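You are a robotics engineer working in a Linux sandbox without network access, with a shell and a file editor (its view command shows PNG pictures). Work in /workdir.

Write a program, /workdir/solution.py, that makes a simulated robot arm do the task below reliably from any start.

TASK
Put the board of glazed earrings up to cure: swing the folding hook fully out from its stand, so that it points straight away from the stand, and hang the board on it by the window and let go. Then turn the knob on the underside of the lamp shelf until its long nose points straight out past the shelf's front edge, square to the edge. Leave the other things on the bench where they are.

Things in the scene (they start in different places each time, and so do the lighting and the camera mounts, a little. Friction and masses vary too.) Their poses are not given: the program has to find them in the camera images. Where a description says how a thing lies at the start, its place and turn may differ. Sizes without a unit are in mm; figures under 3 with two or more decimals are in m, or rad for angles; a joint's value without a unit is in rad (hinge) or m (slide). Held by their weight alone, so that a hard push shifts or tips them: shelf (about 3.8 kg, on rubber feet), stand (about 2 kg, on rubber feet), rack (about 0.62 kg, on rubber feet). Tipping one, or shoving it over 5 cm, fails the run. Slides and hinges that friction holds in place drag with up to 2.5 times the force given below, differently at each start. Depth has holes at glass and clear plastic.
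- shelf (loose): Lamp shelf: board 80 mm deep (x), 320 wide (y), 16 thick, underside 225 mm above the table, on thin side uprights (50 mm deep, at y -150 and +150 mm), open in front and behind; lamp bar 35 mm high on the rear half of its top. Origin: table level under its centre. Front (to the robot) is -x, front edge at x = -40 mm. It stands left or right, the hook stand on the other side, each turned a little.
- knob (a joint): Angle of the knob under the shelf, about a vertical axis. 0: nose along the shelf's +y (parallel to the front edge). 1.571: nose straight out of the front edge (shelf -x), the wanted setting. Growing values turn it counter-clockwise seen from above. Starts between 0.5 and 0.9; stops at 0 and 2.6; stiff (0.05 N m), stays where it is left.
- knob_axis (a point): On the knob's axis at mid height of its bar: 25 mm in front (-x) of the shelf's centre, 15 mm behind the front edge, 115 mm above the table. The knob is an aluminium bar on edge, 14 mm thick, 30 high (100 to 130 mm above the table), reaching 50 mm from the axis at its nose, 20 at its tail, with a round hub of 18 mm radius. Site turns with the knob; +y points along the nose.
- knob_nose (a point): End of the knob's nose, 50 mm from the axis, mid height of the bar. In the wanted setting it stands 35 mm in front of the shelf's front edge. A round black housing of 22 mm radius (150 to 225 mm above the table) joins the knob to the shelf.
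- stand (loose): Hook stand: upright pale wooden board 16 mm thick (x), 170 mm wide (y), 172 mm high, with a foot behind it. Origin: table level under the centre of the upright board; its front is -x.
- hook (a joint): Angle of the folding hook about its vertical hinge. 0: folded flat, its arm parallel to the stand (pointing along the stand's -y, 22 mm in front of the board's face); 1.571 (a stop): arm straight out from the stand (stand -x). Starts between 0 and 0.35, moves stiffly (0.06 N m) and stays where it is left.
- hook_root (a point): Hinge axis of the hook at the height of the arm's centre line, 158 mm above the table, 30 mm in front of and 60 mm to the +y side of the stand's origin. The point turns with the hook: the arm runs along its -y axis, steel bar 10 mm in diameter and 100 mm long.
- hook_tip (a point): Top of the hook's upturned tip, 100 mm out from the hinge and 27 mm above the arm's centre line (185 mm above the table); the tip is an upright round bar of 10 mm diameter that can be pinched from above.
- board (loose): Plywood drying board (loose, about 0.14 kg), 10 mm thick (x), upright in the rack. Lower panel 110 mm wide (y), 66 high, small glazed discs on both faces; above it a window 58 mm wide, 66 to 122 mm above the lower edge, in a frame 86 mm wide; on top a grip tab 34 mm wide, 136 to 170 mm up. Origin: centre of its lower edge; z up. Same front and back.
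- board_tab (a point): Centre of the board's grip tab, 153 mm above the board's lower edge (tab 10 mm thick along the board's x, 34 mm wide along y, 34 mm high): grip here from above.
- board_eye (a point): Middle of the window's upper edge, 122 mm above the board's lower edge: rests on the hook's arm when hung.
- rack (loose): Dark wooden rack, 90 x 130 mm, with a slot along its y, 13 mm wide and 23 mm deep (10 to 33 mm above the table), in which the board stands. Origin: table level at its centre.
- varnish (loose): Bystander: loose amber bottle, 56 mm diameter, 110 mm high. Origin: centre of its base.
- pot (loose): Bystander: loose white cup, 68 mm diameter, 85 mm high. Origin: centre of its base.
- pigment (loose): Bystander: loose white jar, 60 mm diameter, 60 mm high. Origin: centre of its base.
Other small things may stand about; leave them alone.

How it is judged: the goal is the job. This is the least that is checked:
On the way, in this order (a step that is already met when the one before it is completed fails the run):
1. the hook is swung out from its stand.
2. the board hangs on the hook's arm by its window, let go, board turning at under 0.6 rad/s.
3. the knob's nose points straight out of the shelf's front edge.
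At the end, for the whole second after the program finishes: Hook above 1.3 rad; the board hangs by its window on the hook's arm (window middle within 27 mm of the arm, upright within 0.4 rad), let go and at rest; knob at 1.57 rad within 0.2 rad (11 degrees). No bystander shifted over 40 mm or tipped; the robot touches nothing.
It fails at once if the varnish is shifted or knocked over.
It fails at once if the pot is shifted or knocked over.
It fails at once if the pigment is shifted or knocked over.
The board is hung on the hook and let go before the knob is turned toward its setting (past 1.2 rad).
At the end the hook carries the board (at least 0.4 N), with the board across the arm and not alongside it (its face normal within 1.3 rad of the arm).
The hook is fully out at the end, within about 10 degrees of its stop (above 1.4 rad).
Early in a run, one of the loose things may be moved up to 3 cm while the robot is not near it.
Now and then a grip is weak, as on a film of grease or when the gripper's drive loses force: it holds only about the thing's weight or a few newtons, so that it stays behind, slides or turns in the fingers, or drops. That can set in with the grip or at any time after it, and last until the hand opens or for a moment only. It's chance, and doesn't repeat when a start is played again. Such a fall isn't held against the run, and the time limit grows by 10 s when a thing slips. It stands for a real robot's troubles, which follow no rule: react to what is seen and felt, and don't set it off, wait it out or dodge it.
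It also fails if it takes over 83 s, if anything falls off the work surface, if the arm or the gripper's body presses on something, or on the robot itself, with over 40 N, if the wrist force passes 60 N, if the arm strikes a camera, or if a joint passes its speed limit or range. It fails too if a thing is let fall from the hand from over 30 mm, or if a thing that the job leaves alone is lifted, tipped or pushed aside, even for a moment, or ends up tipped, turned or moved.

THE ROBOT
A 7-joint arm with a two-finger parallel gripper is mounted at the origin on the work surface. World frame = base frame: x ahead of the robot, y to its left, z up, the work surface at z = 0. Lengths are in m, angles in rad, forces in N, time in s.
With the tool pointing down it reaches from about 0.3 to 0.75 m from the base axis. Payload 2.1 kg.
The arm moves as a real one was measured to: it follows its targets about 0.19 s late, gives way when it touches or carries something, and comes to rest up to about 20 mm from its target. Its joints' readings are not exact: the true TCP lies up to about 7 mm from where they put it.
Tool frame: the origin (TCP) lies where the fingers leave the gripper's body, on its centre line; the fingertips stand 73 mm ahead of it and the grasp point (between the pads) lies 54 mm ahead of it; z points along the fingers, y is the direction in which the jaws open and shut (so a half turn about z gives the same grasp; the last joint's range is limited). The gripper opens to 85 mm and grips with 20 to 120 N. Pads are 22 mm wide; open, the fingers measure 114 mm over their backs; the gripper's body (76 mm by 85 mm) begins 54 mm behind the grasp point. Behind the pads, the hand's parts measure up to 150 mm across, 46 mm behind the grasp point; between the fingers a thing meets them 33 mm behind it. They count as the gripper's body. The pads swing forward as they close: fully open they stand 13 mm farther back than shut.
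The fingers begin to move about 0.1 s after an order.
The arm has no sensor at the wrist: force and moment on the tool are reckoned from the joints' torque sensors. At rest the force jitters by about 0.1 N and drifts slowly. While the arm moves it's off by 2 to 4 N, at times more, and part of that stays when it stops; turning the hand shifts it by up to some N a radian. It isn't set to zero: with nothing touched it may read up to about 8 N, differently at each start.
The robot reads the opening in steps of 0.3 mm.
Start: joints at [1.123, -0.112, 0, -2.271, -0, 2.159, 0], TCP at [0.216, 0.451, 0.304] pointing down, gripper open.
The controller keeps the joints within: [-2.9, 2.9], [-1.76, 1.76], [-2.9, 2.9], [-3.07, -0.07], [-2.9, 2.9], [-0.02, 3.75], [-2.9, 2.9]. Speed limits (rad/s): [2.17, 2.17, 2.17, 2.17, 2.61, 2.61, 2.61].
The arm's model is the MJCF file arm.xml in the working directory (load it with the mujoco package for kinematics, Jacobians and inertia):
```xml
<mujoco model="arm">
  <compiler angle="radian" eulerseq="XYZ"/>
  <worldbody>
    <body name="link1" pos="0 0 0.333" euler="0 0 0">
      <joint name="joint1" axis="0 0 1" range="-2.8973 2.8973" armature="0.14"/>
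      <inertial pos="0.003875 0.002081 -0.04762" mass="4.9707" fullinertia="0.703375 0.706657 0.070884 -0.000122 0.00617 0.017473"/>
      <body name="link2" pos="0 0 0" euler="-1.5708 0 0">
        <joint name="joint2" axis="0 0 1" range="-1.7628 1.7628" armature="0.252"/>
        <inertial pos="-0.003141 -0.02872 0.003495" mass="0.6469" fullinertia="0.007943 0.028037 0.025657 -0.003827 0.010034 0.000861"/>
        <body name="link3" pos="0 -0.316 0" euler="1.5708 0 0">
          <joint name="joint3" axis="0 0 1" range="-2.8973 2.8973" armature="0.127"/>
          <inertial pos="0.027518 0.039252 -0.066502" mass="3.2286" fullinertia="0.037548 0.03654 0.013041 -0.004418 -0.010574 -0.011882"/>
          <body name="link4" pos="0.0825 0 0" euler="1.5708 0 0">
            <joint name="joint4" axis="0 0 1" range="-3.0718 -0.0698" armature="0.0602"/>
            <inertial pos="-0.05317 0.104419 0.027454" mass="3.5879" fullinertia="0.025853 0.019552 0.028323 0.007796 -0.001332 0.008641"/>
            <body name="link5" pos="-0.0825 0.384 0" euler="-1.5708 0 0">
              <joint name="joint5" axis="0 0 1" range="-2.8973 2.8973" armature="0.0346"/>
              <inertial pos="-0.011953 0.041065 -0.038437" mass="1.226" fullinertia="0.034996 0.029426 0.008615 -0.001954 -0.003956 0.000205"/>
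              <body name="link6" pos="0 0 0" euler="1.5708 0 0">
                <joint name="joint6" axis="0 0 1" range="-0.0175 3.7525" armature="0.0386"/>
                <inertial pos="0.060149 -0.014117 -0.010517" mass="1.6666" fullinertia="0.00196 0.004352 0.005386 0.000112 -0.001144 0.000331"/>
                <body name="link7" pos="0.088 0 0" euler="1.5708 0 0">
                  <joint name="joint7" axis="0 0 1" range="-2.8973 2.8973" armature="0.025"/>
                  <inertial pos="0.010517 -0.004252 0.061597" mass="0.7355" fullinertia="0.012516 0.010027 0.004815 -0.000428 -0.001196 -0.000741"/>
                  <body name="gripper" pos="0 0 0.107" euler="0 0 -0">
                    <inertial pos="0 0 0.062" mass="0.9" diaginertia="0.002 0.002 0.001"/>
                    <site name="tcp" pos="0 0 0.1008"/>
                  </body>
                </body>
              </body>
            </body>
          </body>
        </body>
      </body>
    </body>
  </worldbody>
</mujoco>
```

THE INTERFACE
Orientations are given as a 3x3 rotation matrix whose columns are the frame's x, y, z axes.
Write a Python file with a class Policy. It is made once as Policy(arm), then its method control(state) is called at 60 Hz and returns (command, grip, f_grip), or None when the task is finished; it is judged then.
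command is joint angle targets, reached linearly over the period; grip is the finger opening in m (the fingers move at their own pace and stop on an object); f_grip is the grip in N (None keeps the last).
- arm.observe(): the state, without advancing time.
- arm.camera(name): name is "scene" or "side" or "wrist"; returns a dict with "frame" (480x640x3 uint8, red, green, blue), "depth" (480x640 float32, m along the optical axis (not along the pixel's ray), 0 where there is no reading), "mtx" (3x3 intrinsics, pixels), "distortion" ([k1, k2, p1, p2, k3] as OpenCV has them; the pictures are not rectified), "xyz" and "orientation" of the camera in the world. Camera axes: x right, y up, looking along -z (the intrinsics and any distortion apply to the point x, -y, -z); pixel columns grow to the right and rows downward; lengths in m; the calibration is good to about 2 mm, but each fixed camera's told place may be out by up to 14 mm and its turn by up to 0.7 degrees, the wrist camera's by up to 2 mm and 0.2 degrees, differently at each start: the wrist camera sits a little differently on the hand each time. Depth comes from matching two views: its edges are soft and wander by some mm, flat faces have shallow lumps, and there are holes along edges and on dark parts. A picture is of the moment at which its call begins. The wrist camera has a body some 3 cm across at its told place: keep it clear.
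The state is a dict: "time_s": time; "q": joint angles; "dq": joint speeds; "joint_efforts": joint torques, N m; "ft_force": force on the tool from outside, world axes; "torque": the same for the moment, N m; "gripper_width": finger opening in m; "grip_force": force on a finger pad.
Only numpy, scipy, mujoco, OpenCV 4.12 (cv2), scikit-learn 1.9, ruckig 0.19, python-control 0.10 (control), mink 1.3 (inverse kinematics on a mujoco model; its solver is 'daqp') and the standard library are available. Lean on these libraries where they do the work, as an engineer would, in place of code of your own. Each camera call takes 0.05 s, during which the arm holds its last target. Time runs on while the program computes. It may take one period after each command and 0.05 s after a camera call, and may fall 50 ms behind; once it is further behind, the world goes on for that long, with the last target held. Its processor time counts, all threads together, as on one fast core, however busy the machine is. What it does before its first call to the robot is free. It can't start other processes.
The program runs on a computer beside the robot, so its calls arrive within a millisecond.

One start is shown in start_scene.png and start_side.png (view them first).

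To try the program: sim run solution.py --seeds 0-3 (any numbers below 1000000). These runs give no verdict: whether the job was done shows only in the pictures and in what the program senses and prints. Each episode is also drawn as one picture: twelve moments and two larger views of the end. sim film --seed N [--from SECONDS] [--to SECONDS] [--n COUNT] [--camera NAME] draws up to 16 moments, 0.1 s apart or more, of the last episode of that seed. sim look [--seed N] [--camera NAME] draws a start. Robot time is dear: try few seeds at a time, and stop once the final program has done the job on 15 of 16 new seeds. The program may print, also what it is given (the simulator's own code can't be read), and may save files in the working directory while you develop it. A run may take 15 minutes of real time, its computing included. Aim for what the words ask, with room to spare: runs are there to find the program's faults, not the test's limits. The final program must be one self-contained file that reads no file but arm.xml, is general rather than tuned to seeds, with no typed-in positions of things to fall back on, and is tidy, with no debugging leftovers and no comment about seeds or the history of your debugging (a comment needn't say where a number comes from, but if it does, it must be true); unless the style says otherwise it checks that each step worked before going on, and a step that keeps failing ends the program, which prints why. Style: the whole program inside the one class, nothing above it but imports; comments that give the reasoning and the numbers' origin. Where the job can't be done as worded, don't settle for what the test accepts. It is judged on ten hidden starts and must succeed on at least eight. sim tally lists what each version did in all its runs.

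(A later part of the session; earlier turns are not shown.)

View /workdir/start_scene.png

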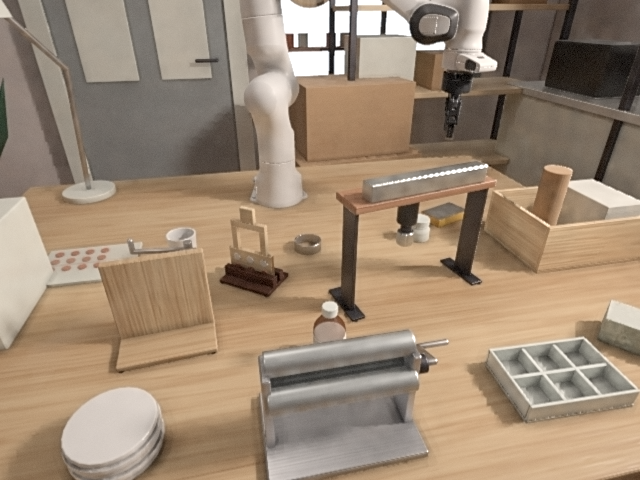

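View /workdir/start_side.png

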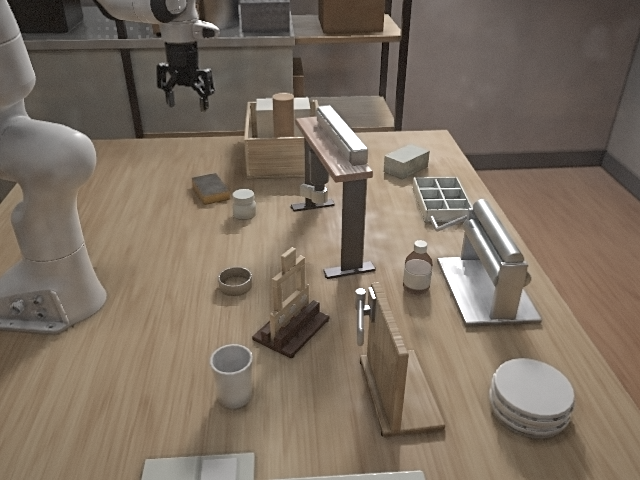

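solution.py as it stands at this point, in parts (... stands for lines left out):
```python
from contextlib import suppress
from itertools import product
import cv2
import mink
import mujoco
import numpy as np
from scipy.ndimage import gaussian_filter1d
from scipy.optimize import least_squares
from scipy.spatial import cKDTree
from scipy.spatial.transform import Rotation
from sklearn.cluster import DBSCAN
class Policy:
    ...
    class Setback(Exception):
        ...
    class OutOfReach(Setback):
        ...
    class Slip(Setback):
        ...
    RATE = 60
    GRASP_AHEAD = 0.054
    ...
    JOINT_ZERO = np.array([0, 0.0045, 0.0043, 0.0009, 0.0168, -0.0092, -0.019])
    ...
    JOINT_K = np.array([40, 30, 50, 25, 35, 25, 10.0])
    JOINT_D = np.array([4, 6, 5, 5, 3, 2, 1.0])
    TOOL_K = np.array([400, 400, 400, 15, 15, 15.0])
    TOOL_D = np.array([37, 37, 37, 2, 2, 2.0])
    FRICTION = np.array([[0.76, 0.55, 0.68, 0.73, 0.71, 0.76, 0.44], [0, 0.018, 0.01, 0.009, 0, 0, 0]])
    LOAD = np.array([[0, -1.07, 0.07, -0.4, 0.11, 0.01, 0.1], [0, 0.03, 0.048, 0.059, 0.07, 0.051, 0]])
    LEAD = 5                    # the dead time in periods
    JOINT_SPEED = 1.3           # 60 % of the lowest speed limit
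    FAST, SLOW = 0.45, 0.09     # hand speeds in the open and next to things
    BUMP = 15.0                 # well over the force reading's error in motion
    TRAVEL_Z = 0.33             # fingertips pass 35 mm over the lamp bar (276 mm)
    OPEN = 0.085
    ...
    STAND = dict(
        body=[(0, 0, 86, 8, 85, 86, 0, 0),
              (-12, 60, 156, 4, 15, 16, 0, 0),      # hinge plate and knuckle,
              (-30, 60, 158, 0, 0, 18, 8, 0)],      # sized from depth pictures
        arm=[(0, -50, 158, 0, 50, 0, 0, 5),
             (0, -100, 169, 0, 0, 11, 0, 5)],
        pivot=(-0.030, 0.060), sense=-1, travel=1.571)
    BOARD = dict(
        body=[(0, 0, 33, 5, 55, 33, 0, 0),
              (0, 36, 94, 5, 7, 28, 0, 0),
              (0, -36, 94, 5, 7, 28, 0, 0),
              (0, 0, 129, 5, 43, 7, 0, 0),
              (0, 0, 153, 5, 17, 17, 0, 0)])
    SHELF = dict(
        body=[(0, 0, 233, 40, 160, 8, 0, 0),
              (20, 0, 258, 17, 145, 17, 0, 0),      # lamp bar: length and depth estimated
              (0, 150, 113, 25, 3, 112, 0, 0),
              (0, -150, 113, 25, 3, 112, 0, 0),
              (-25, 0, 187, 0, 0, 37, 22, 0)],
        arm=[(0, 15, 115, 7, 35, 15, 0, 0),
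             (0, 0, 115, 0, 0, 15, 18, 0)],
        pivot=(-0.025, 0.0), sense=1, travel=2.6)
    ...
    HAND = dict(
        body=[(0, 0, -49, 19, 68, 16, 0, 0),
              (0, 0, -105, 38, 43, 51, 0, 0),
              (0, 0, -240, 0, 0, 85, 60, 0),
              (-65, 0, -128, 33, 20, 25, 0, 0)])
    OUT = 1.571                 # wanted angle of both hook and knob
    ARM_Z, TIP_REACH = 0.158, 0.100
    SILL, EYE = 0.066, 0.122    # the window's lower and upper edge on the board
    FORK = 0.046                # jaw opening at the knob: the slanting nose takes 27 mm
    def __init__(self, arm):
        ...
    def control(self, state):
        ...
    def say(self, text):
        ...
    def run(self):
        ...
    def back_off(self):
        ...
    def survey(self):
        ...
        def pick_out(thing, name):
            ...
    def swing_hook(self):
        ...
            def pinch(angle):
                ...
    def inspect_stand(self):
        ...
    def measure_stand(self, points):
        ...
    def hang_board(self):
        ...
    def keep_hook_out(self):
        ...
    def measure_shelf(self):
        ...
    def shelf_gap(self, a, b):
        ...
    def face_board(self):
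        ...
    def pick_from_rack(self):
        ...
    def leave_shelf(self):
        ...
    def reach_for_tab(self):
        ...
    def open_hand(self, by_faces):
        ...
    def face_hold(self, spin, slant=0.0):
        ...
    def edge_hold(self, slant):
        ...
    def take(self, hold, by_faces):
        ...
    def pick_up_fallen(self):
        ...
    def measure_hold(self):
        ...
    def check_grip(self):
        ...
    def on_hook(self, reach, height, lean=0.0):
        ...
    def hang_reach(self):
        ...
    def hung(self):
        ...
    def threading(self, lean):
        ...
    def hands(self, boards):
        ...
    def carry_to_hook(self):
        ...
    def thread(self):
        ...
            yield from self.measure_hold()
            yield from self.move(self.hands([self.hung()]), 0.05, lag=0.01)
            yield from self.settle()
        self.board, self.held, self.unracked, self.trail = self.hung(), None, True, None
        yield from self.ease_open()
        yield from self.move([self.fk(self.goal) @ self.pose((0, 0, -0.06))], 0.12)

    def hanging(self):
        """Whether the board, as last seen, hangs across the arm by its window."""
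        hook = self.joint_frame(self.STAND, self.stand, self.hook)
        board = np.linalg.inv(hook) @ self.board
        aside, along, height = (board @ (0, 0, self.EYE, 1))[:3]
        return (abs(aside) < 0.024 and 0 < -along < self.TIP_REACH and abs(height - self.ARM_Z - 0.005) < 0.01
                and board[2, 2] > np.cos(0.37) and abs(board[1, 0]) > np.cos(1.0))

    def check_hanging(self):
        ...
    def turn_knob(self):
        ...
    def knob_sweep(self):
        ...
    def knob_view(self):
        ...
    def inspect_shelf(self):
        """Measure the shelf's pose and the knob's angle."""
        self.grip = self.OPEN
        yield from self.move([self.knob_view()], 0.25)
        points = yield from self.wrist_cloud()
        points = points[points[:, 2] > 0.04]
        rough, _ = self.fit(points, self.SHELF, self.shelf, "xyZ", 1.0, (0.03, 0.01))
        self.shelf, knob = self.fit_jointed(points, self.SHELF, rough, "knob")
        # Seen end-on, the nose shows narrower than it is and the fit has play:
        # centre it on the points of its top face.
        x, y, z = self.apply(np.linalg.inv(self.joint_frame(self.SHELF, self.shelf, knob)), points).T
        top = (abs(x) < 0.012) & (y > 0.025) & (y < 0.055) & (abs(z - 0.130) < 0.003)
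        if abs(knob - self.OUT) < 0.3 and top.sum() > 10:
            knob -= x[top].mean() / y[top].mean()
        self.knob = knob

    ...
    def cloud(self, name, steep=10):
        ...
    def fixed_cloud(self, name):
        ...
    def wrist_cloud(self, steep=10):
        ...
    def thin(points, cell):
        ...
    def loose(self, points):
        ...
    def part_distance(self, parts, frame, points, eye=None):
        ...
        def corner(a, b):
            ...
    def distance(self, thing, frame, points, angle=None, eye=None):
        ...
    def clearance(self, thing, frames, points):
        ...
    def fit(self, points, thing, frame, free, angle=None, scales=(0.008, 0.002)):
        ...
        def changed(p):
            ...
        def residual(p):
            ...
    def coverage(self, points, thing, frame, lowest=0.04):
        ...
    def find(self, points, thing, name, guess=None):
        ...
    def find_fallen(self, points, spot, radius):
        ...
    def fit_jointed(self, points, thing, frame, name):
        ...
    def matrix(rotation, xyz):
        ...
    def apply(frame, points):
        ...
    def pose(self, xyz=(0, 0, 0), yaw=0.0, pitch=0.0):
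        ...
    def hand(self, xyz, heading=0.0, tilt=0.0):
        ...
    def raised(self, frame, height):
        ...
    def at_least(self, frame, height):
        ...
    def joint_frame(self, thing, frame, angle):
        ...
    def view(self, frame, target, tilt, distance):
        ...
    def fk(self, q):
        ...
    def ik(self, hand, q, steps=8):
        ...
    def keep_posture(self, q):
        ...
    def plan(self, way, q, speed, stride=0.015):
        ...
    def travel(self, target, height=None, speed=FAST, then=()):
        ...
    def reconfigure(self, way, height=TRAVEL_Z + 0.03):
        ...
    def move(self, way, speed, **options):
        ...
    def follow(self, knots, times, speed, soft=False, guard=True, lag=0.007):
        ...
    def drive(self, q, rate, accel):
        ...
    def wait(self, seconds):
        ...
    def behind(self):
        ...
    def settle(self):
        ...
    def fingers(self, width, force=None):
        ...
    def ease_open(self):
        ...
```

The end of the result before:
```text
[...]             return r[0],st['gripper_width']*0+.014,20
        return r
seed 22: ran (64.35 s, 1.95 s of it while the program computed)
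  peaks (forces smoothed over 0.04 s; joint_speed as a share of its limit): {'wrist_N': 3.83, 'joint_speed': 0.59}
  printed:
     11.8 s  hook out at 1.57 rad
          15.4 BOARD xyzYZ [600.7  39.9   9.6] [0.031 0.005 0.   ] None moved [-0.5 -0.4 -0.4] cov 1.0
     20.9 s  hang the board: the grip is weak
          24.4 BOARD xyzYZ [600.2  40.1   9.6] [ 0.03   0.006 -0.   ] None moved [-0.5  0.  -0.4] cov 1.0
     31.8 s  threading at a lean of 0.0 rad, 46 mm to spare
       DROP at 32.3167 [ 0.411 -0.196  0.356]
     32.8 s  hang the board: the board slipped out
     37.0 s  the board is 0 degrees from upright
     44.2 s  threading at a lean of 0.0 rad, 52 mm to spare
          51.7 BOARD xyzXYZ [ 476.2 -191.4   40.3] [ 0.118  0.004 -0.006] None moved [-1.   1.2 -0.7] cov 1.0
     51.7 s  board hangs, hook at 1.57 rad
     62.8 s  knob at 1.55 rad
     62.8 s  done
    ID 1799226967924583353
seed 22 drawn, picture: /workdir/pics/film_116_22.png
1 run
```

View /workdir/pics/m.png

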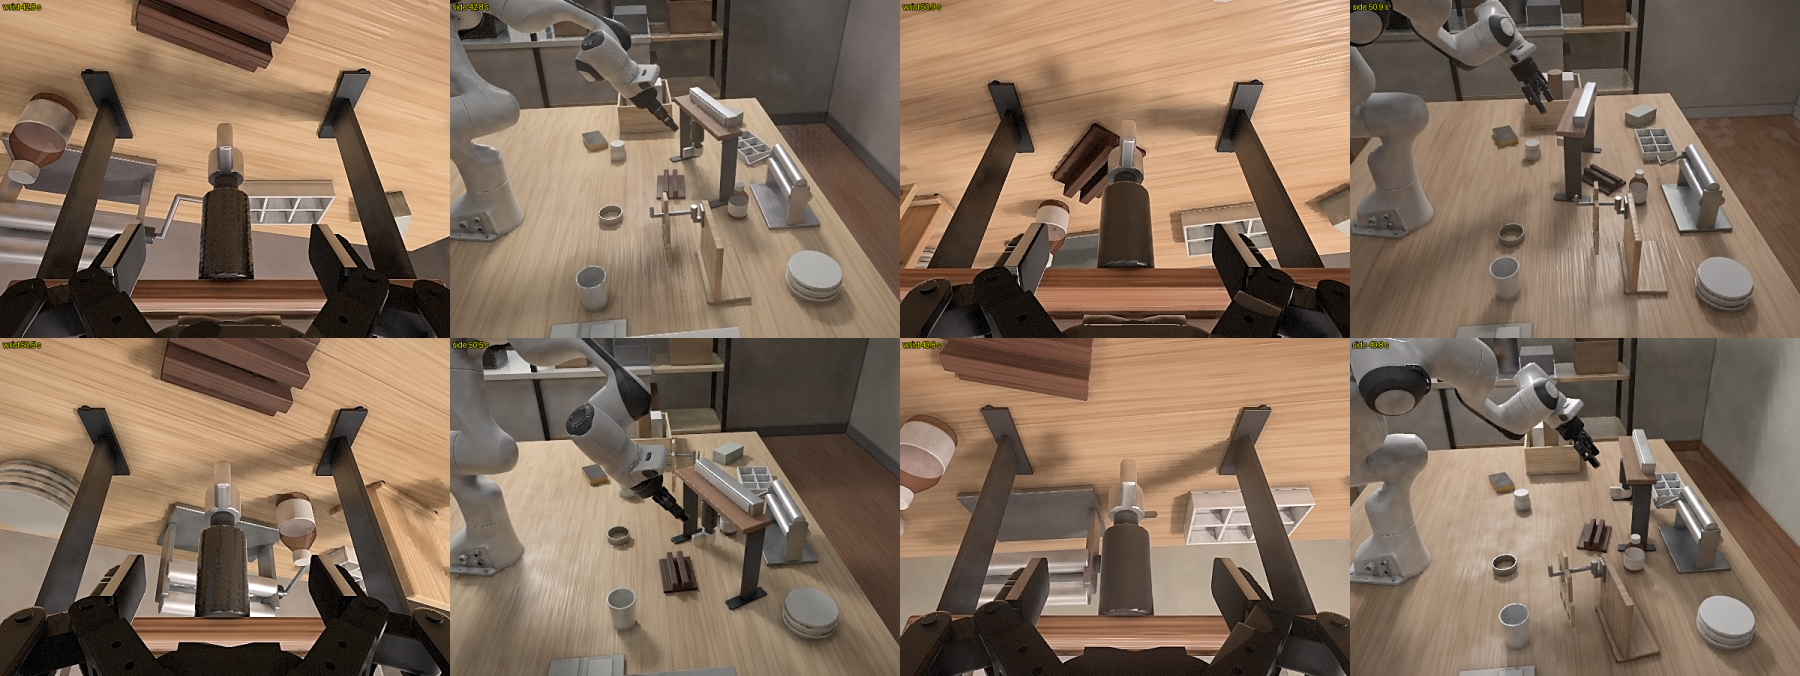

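```bash
cd /workdir && python - <<'E'
exec(open('dev/ed.py').read())
R("        yield from self.move([self.knob_view()], 0.25)","        yield from self.travel(self.knob_view(), speed=0.25)")
R("""    def hanging(self):""","""    def hanging(self):""")
W()
E
export OMP_NUM_THREADS=1 OPENBLAS_NUM_THREADS=1; python dev/mc.py 120 t | tail -6; md5sum solution.py; sim run solution.py --seeds 3000-3007 2>&1
```

```text
12 True E0.0b 2 45 0.4 {'hand': 17, 'board': 43, 'link': 83, 'stand': 47, 'bs': 83} [ 0.089  0.174 -0.052] [ 0.522 -0.112] ('a', 19.5, True, np.float64(0.17)) ['hang the board: out of reach']
23 True E0.0b 2 48 0.4 {'hand': 22, 'board': 36, 'link': 91, 'stand': 47, 'bs': 83} [ 0.118 -0.083  0.777] [0.482 0.12 ] ('a', 20.8, False, np.float64(0.21)) ['turn the knob: out of reach']
54 True F0.0 1 41 0.3 {'hand': 4, 'board': -4, 'link': 126, 'stand': 47, 'bs': 70} [-0.11  -0.218 -0.166] [0.489 0.118] ('a', 8.6, False, np.float64(0.19)) []
59 True F0.0 1 42 0.3 {'hand': 23, 'board': 45, 'link': 85, 'stand': 47, 'bs': 70} [ 0.124 -0.135  0.739] [0.483 0.127] ('a', 20.3, True, np.float64(0.18)) ['turn the knob: out of reach']
120 of 120 Counter({'F0.0': 45, 'E0.0': 37, 'E0.3': 17, 'E0.0b': 10, 'E0.3b': 3, 'E0.5': 2, 'F0.9': 1, 'E0.7': 1, 'F0.7': 1, 'E0.9': 1, 'F0.5': 1, 'F0.3': 1}) t max 49 cpu max 0.6 Counter({1: 111, 2: 5, 4: 1, 3: 1, 8: 1, 5: 1})
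f0f2b2520e174d03b86fc2659f557112  solution.py
seed 3000: ran (45.93 s, 0.76 s of it while the program computed)
  peaks (forces smoothed over 0.04 s; joint_speed as a share of its limit): {'wrist_N': 3.94, 'joint_speed': 0.6}
  printed:
     11.6 s  hook out at 1.56 rad
     23.9 s  threading at a lean of 0.6 rad, 19 mm to spare
     33.3 s  board hangs, hook at 1.57 rad
     44.5 s  knob at 1.55 rad
     44.5 s  done
seed 3001: ran (43.35 s, 0.73 s of it while the program computed)
  peaks (forces smoothed over 0.04 s; joint_speed as a share of its limit): {'wrist_N': 3.99, 'joint_speed': 0.57}
  printed:
     11.7 s  hook out at 1.56 rad
     22.4 s  threading at a lean of 0.0 rad, 45 mm to spare
     31.1 s  board hangs, hook at 1.57 rad
     41.9 s  knob at 1.55 rad
     41.9 s  done
seed 3002: ran (45.48 s, 0.83 s of it while the program computed)
  peaks (forces smoothed over 0.04 s; joint_speed as a share of its limit): {'wrist_N': 4.1, 'joint_speed': 0.6}
  printed:
     12.2 s  hook out at 1.56 rad
     23.8 s  threading at a lean of 0.3 rad, 31 mm to spare
     32.9 s  board hangs, hook at 1.55 rad
     44.0 s  knob at 1.56 rad
     44.0 s  done
seed 3003: ran (42.82 s, 0.68 s of it while the program computed)
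  peaks (forces smoothed over 0.04 s; joint_speed as a share of its limit): {'wrist_N': 5.42, 'joint_speed': 0.58}
  printed:
     11.0 s  hook out at 1.56 rad
     22.3 s  threading at a lean of 0.0 rad, 46 mm to spare
     31.1 s  board hangs, hook at 1.56 rad
     41.4 s  knob at 1.57 rad
     41.4 s  done
seed 3004: ran (48.59 s, 0.92 s of it while the program computed)
  peaks (forces smoothed over 0.04 s; joint_speed as a share of its limit): {'wrist_N': 7.56, 'joint_speed': 0.6}
  printed:
      4.3 s  swing the hook out: the hand ran into something
     15.9 s  hook out at 1.56 rad
     27.2 s  threading at a lean of 0.0 rad, 45 mm to spare
     36.0 s  board hangs, hook at 1.56 rad
     47.1 s  knob at 1.56 rad
     47.1 s  done
seed 3005: ran (42.31 s, 0.79 s of it while the program computed)
  peaks (forces smoothed over 0.04 s; joint_speed as a share of its limit): {'wrist_N': 3.93, 'joint_speed': 0.55}
  printed:
     11.5 s  hook out at 1.55 rad
     21.9 s  threading at a lean of 0.0 rad, 44 mm to spare
     30.6 s  board hangs, hook at 1.56 rad
     40.9 s  knob at 1.57 rad
     40.9 s  done
seed 3006: ran (43.92 s, 0.85 s of it while the program computed)
  peaks (forces smoothed over 0.04 s; joint_speed as a share of its limit): {'wrist_N': 4.22, 'joint_speed': 0.55}
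  printed:
     11.9 s  hook out at 1.57 rad
     22.6 s  threading at a lean of 0.0 rad, 45 mm to spare
     31.4 s  board hangs, hook at 1.56 rad
     42.5 s  knob at 1.58 rad
     42.5 s  done
seed 3007: ran (43.46 s, 0.82 s of it while the program computed)
  peaks (forces smoothed over 0.04 s; joint_speed as a share of its limit): {'wrist_N': 3.6, 'joint_speed': 0.6}
  printed:
     11.7 s  hook out at 1.56 rad
     22.2 s  threading at a lean of 0.0 rad, 44 mm to spare
     30.9 s  board hangs, hook at 1.56 rad
     42.0 s  knob at 1.54 rad
     42.0 s  done
seed 3000 drawn, picture: /workdir/pics/film_124_3000.png
seed 3001 drawn, picture: /workdir/pics/film_124_3001.png
seed 3002 drawn, picture: /workdir/pics/film_124_3002.png
seed 3003 drawn, picture: /workdir/pics/film_124_3003.png
seed 3004 drawn, picture: /workdir/pics/film_124_3004.png
seed 3005 drawn, picture: /workdir/pics/film_124_3005.png
seed 3006 drawn, picture: /workdir/pics/film_124_3006.png
seed 3007 drawn, picture: /workdir/pics/film_124_3007.png
8 run
```

```bash
cd /workdir && sim run solution.py --seeds 3008-3015 2>&1 | grep -v drawn; md5sum solution.py; sim tally | tail -7; python - <<'E'
import cv2,numpy as np,glob
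for k in(0,1):
    ims=[]
    for s in range(3000+8*k,3008+8*k):
        im=cv2.resize(cv2.imread(glob.glob(f'pics/film_*_{s}.png')[0])[675:],None,fx=.8,fy=.8,interpolation=cv2.INTER_AREA);cv2.putText(im,str(s),(400,22),0,.7,(0,255,255),2);ims.append(im)
    cv2.imwrite(f'pics/m{k}.png',np.vstack([np.hstack(ims[i:i+2]) for i in(0,2,4,6)]))
E
```

View /workdir/pics/m0.png

View /workdir/pics/m1.png

```text
seed 3008: ran (41.24 s, 0.79 s of it while the program computed)
  peaks (forces smoothed over 0.04 s; joint_speed as a share of its limit): {'wrist_N': 4.58, 'joint_speed': 0.57}
  printed:
     10.7 s  hook out at 1.57 rad
     21.2 s  threading at a lean of 0.0 rad, 46 mm to spare
     29.9 s  board hangs, hook at 1.57 rad
     39.8 s  knob at 1.54 rad
     39.8 s  done
seed 3009: ran (42.9 s, 0.83 s of it while the program computed)
  peaks (forces smoothed over 0.04 s; joint_speed as a share of its limit): {'wrist_N': 5.34, 'joint_speed': 0.51}
  printed:
     10.9 s  hook out at 1.56 rad
     22.0 s  threading at a lean of 0.0 rad, 44 mm to spare
     30.8 s  board hangs, hook at 1.56 rad
     41.5 s  knob at 1.58 rad
     41.5 s  done
seed 3010: ran (43.56 s, 0.86 s of it while the program computed)
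  peaks (forces smoothed over 0.04 s; joint_speed as a share of its limit): {'wrist_N': 3.7, 'joint_speed': 0.58}
  printed:
     11.4 s  hook out at 1.56 rad
     22.4 s  threading at a lean of 0.0 rad, 18 mm to spare
     31.2 s  board hangs, hook at 1.57 rad
     42.1 s  knob at 1.57 rad
     42.1 s  done
seed 3011: ran (43.52 s, 0.85 s of it while the program computed)
  peaks (forces smoothed over 0.04 s; joint_speed as a share of its limit): {'wrist_N': 5.12, 'joint_speed': 0.6}
  printed:
     10.7 s  hook out at 1.56 rad
     21.9 s  threading at a lean of 0.0 rad, 44 mm to spare
     30.6 s  board hangs, hook at 1.56 rad
     42.1 s  knob at 1.57 rad
     42.1 s  done
seed 3012: ran (43.69 s, 0.89 s of it while the program computed)
  peaks (forces smoothed over 0.04 s; joint_speed as a share of its limit): {'wrist_N': 3.28, 'joint_speed': 0.59}
  printed:
     11.7 s  hook out at 1.56 rad
     22.7 s  threading at a lean of 0.0 rad, 44 mm to spare
     31.5 s  board hangs, hook at 1.56 rad
     42.2 s  knob at 1.55 rad
     42.2 s  done
seed 3013: ran (44.04 s, 0.89 s of it while the program computed)
  peaks (forces smoothed over 0.04 s; joint_speed as a share of its limit): {'wrist_N': 3.69, 'joint_speed': 0.58}
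  printed:
     11.7 s  hook out at 1.56 rad
     23.0 s  threading at a lean of 0.0 rad, 45 mm to spare
     31.7 s  board hangs, hook at 1.55 rad
     42.6 s  knob at 1.57 rad
     42.6 s  done
seed 3014: ran (52.98 s, 0.77 s of it while the program computed)
  peaks (forces smoothed over 0.04 s; joint_speed as a share of its limit): {'wrist_N': 3.25, 'joint_speed': 0.58}
  printed:
     11.6 s  hook out at 1.57 rad
     21.1 s  hang the board: the grip is weak
     31.8 s  threading at a lean of 0.0 rad, 45 mm to spare
     40.5 s  board hangs, hook at 1.56 rad
     51.6 s  knob at 1.56 rad
     51.6 s  done
seed 3015: ran (47.36 s, 1.11 s of it while the program computed)
  peaks (forces smoothed over 0.04 s; joint_speed as a share of its limit): {'wrist_N': 4.08, 'joint_speed': 0.6}
  printed:
     11.4 s  hook out at 1.56 rad
     22.9 s  threading at a lean of 0.6 rad, 17 mm to spare
     24.1 s  hang the board: out of reach
     25.3 s  threading at a lean of 0.5 rad, 7 mm to spare
     34.4 s  board hangs, hook at 1.56 rad
     45.9 s  knob at 1.55 rad
     45.9 s  done
8 run
f0f2b2520e174d03b86fc2659f557112  solution.py
version 16, dev/dbg.py: 1 runs, on seeds 1005; peak wrist force 14 N, highest fall 0 mm, largest shift of a thing to be left alone 0 mm
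version 17, dev/dbg.py: 3 runs, on seeds 1004-1005,2005; peak wrist force 6 N, highest fall 0 mm, largest shift of a thing to be left alone 0 mm
version 18, solution.py: 8 runs, on seeds 2000-2007; peak wrist force 11 N, highest fall 0 mm, largest shift of a thing to be left alone 0 mm
version 19, dev/dbg.py: 7 runs, on seeds 2001,2005,5025,5036,5053,5078,5105; peak wrist force 11 N, highest fall 9 mm, largest shift of a thing to be left alone 1 mm
version 20, dev/dbg.py: 4 runs, on seeds 5010,5025,5036,5105; peak wrist force 6 N, highest fall 0 mm, largest shift of a thing to be left alone 0 mm
version 21, dev/dbg.py: 1 runs, on seeds 22; peak wrist force 4 N, highest fall 151 mm, largest shift of a thing to be left alone 0 mm
version 22, solution.py as it stands: 16 runs, on seeds 3000-3015; peak wrist force 8 N, highest fall 0 mm, largest shift of a thing to be left alone 0 mm
```

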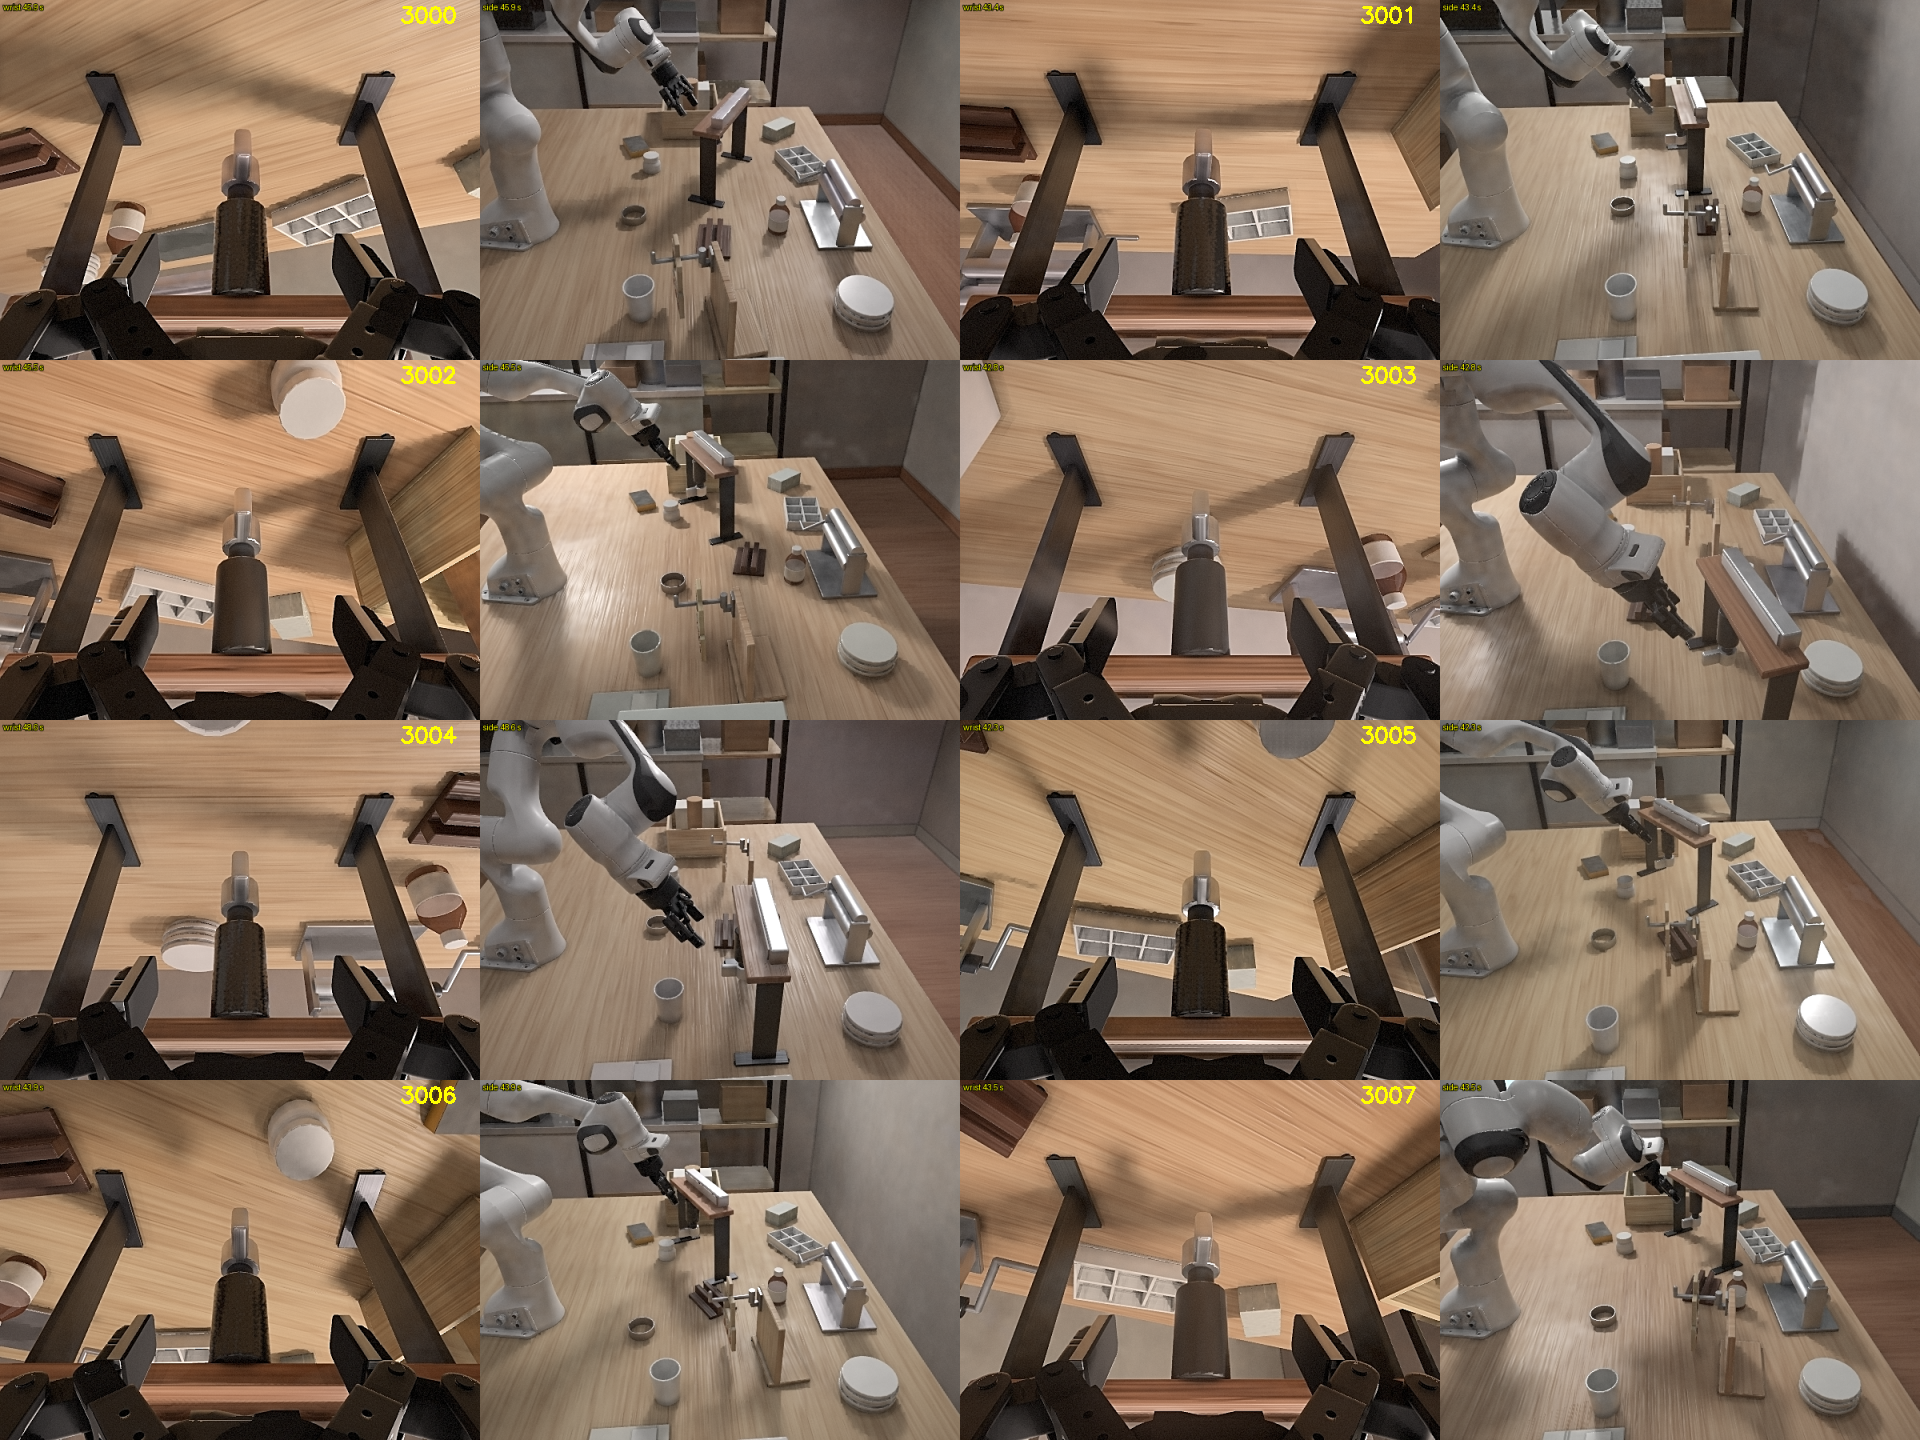

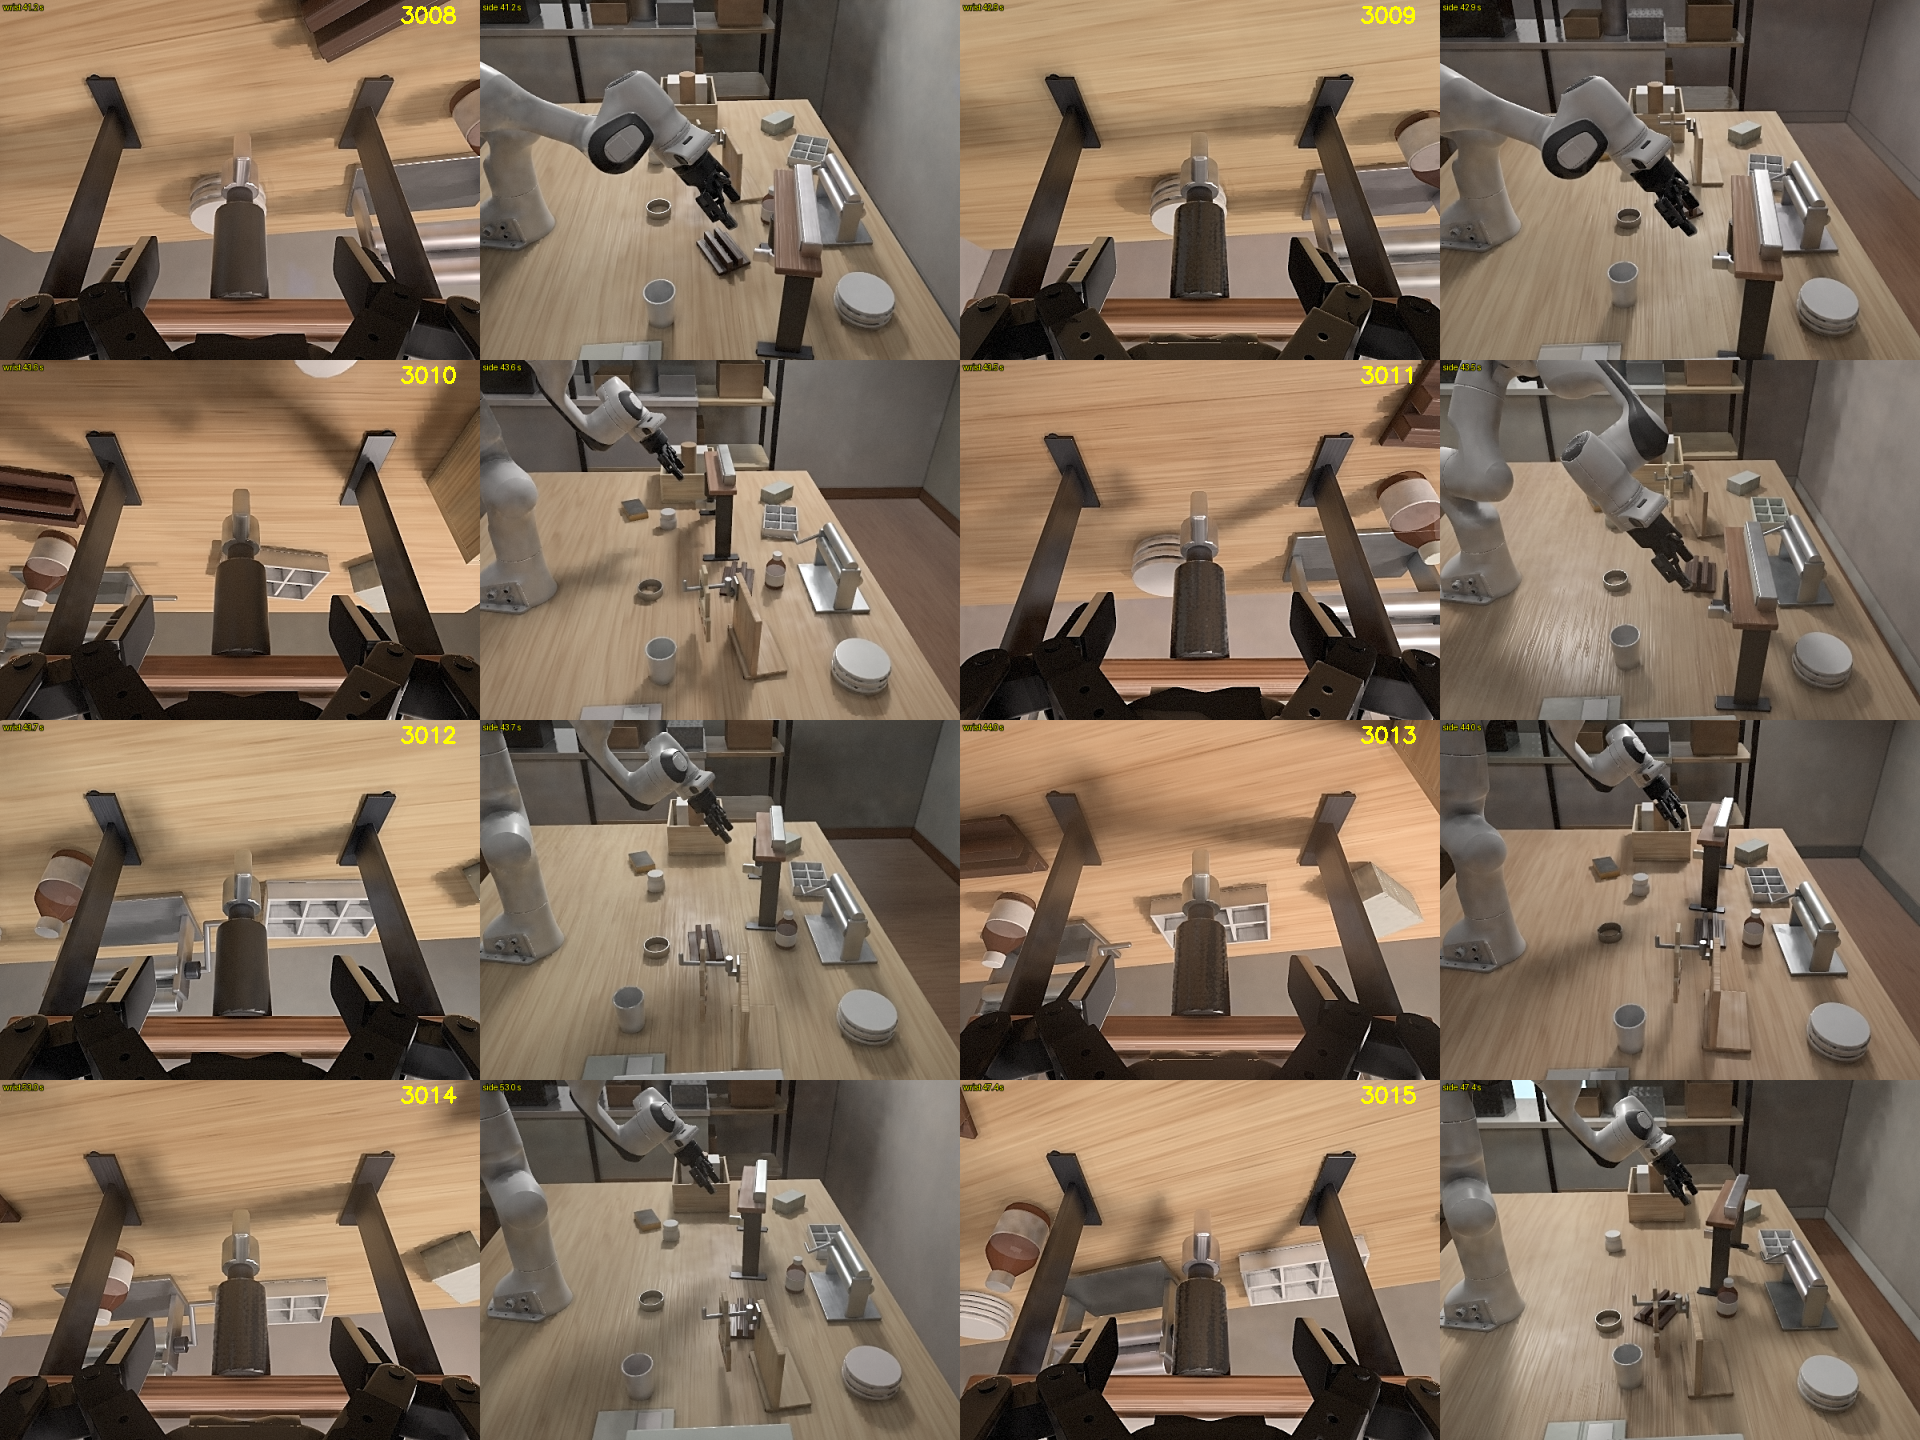

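```bash
cd /workdir && a=$(sim film --seed 3008 --from 41 --n 1 --camera scene | grep -o '/workdir[^ ]*png'); b=$(sim film --seed 3009 --from 42.7 --n 1 --camera scene | grep -o '/workdir[^ ]*png'); python - $a $b <<'E'
import cv2,sys,numpy as np
I=[cv2.imread(f) for f in sys.argv[1:]];print([i.shape for i in I]);cv2.imwrite('pics/m.png',np.hstack(I))
E
grep -n -i -E "seed|debug|todo" solution.py; head -12 solution.py
```

View /workdir/pics/m.png

```text
[(450, 1200, 3), (450, 1200, 3)]
from contextlib import suppress
from itertools import product

import cv2
import mink
import mujoco
import numpy as np
from scipy.ndimage import gaussian_filter1d
from scipy.optimize import least_squares
from scipy.spatial import cKDTree
from scipy.spatial.transform import Rotation
from sklearn.cluster import DBSCAN
```

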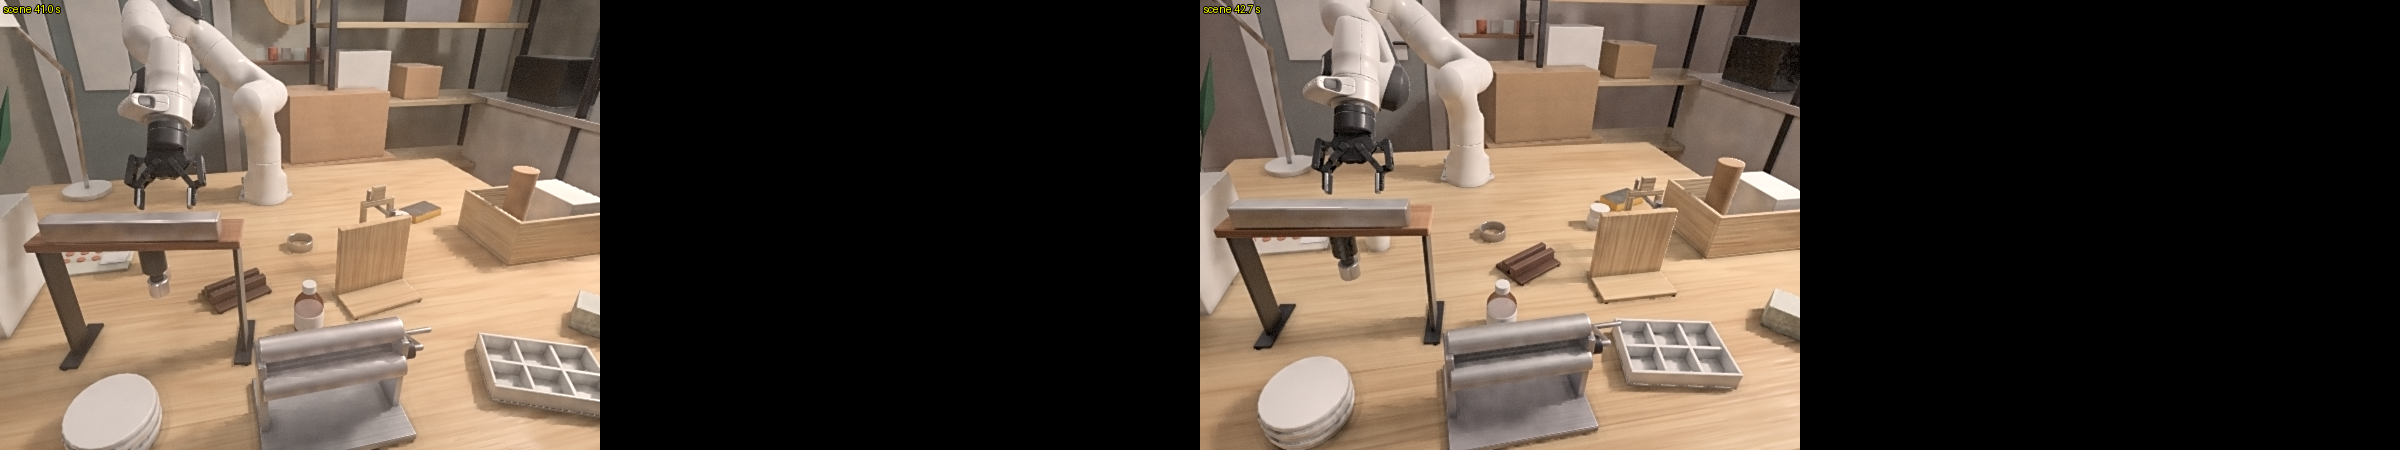

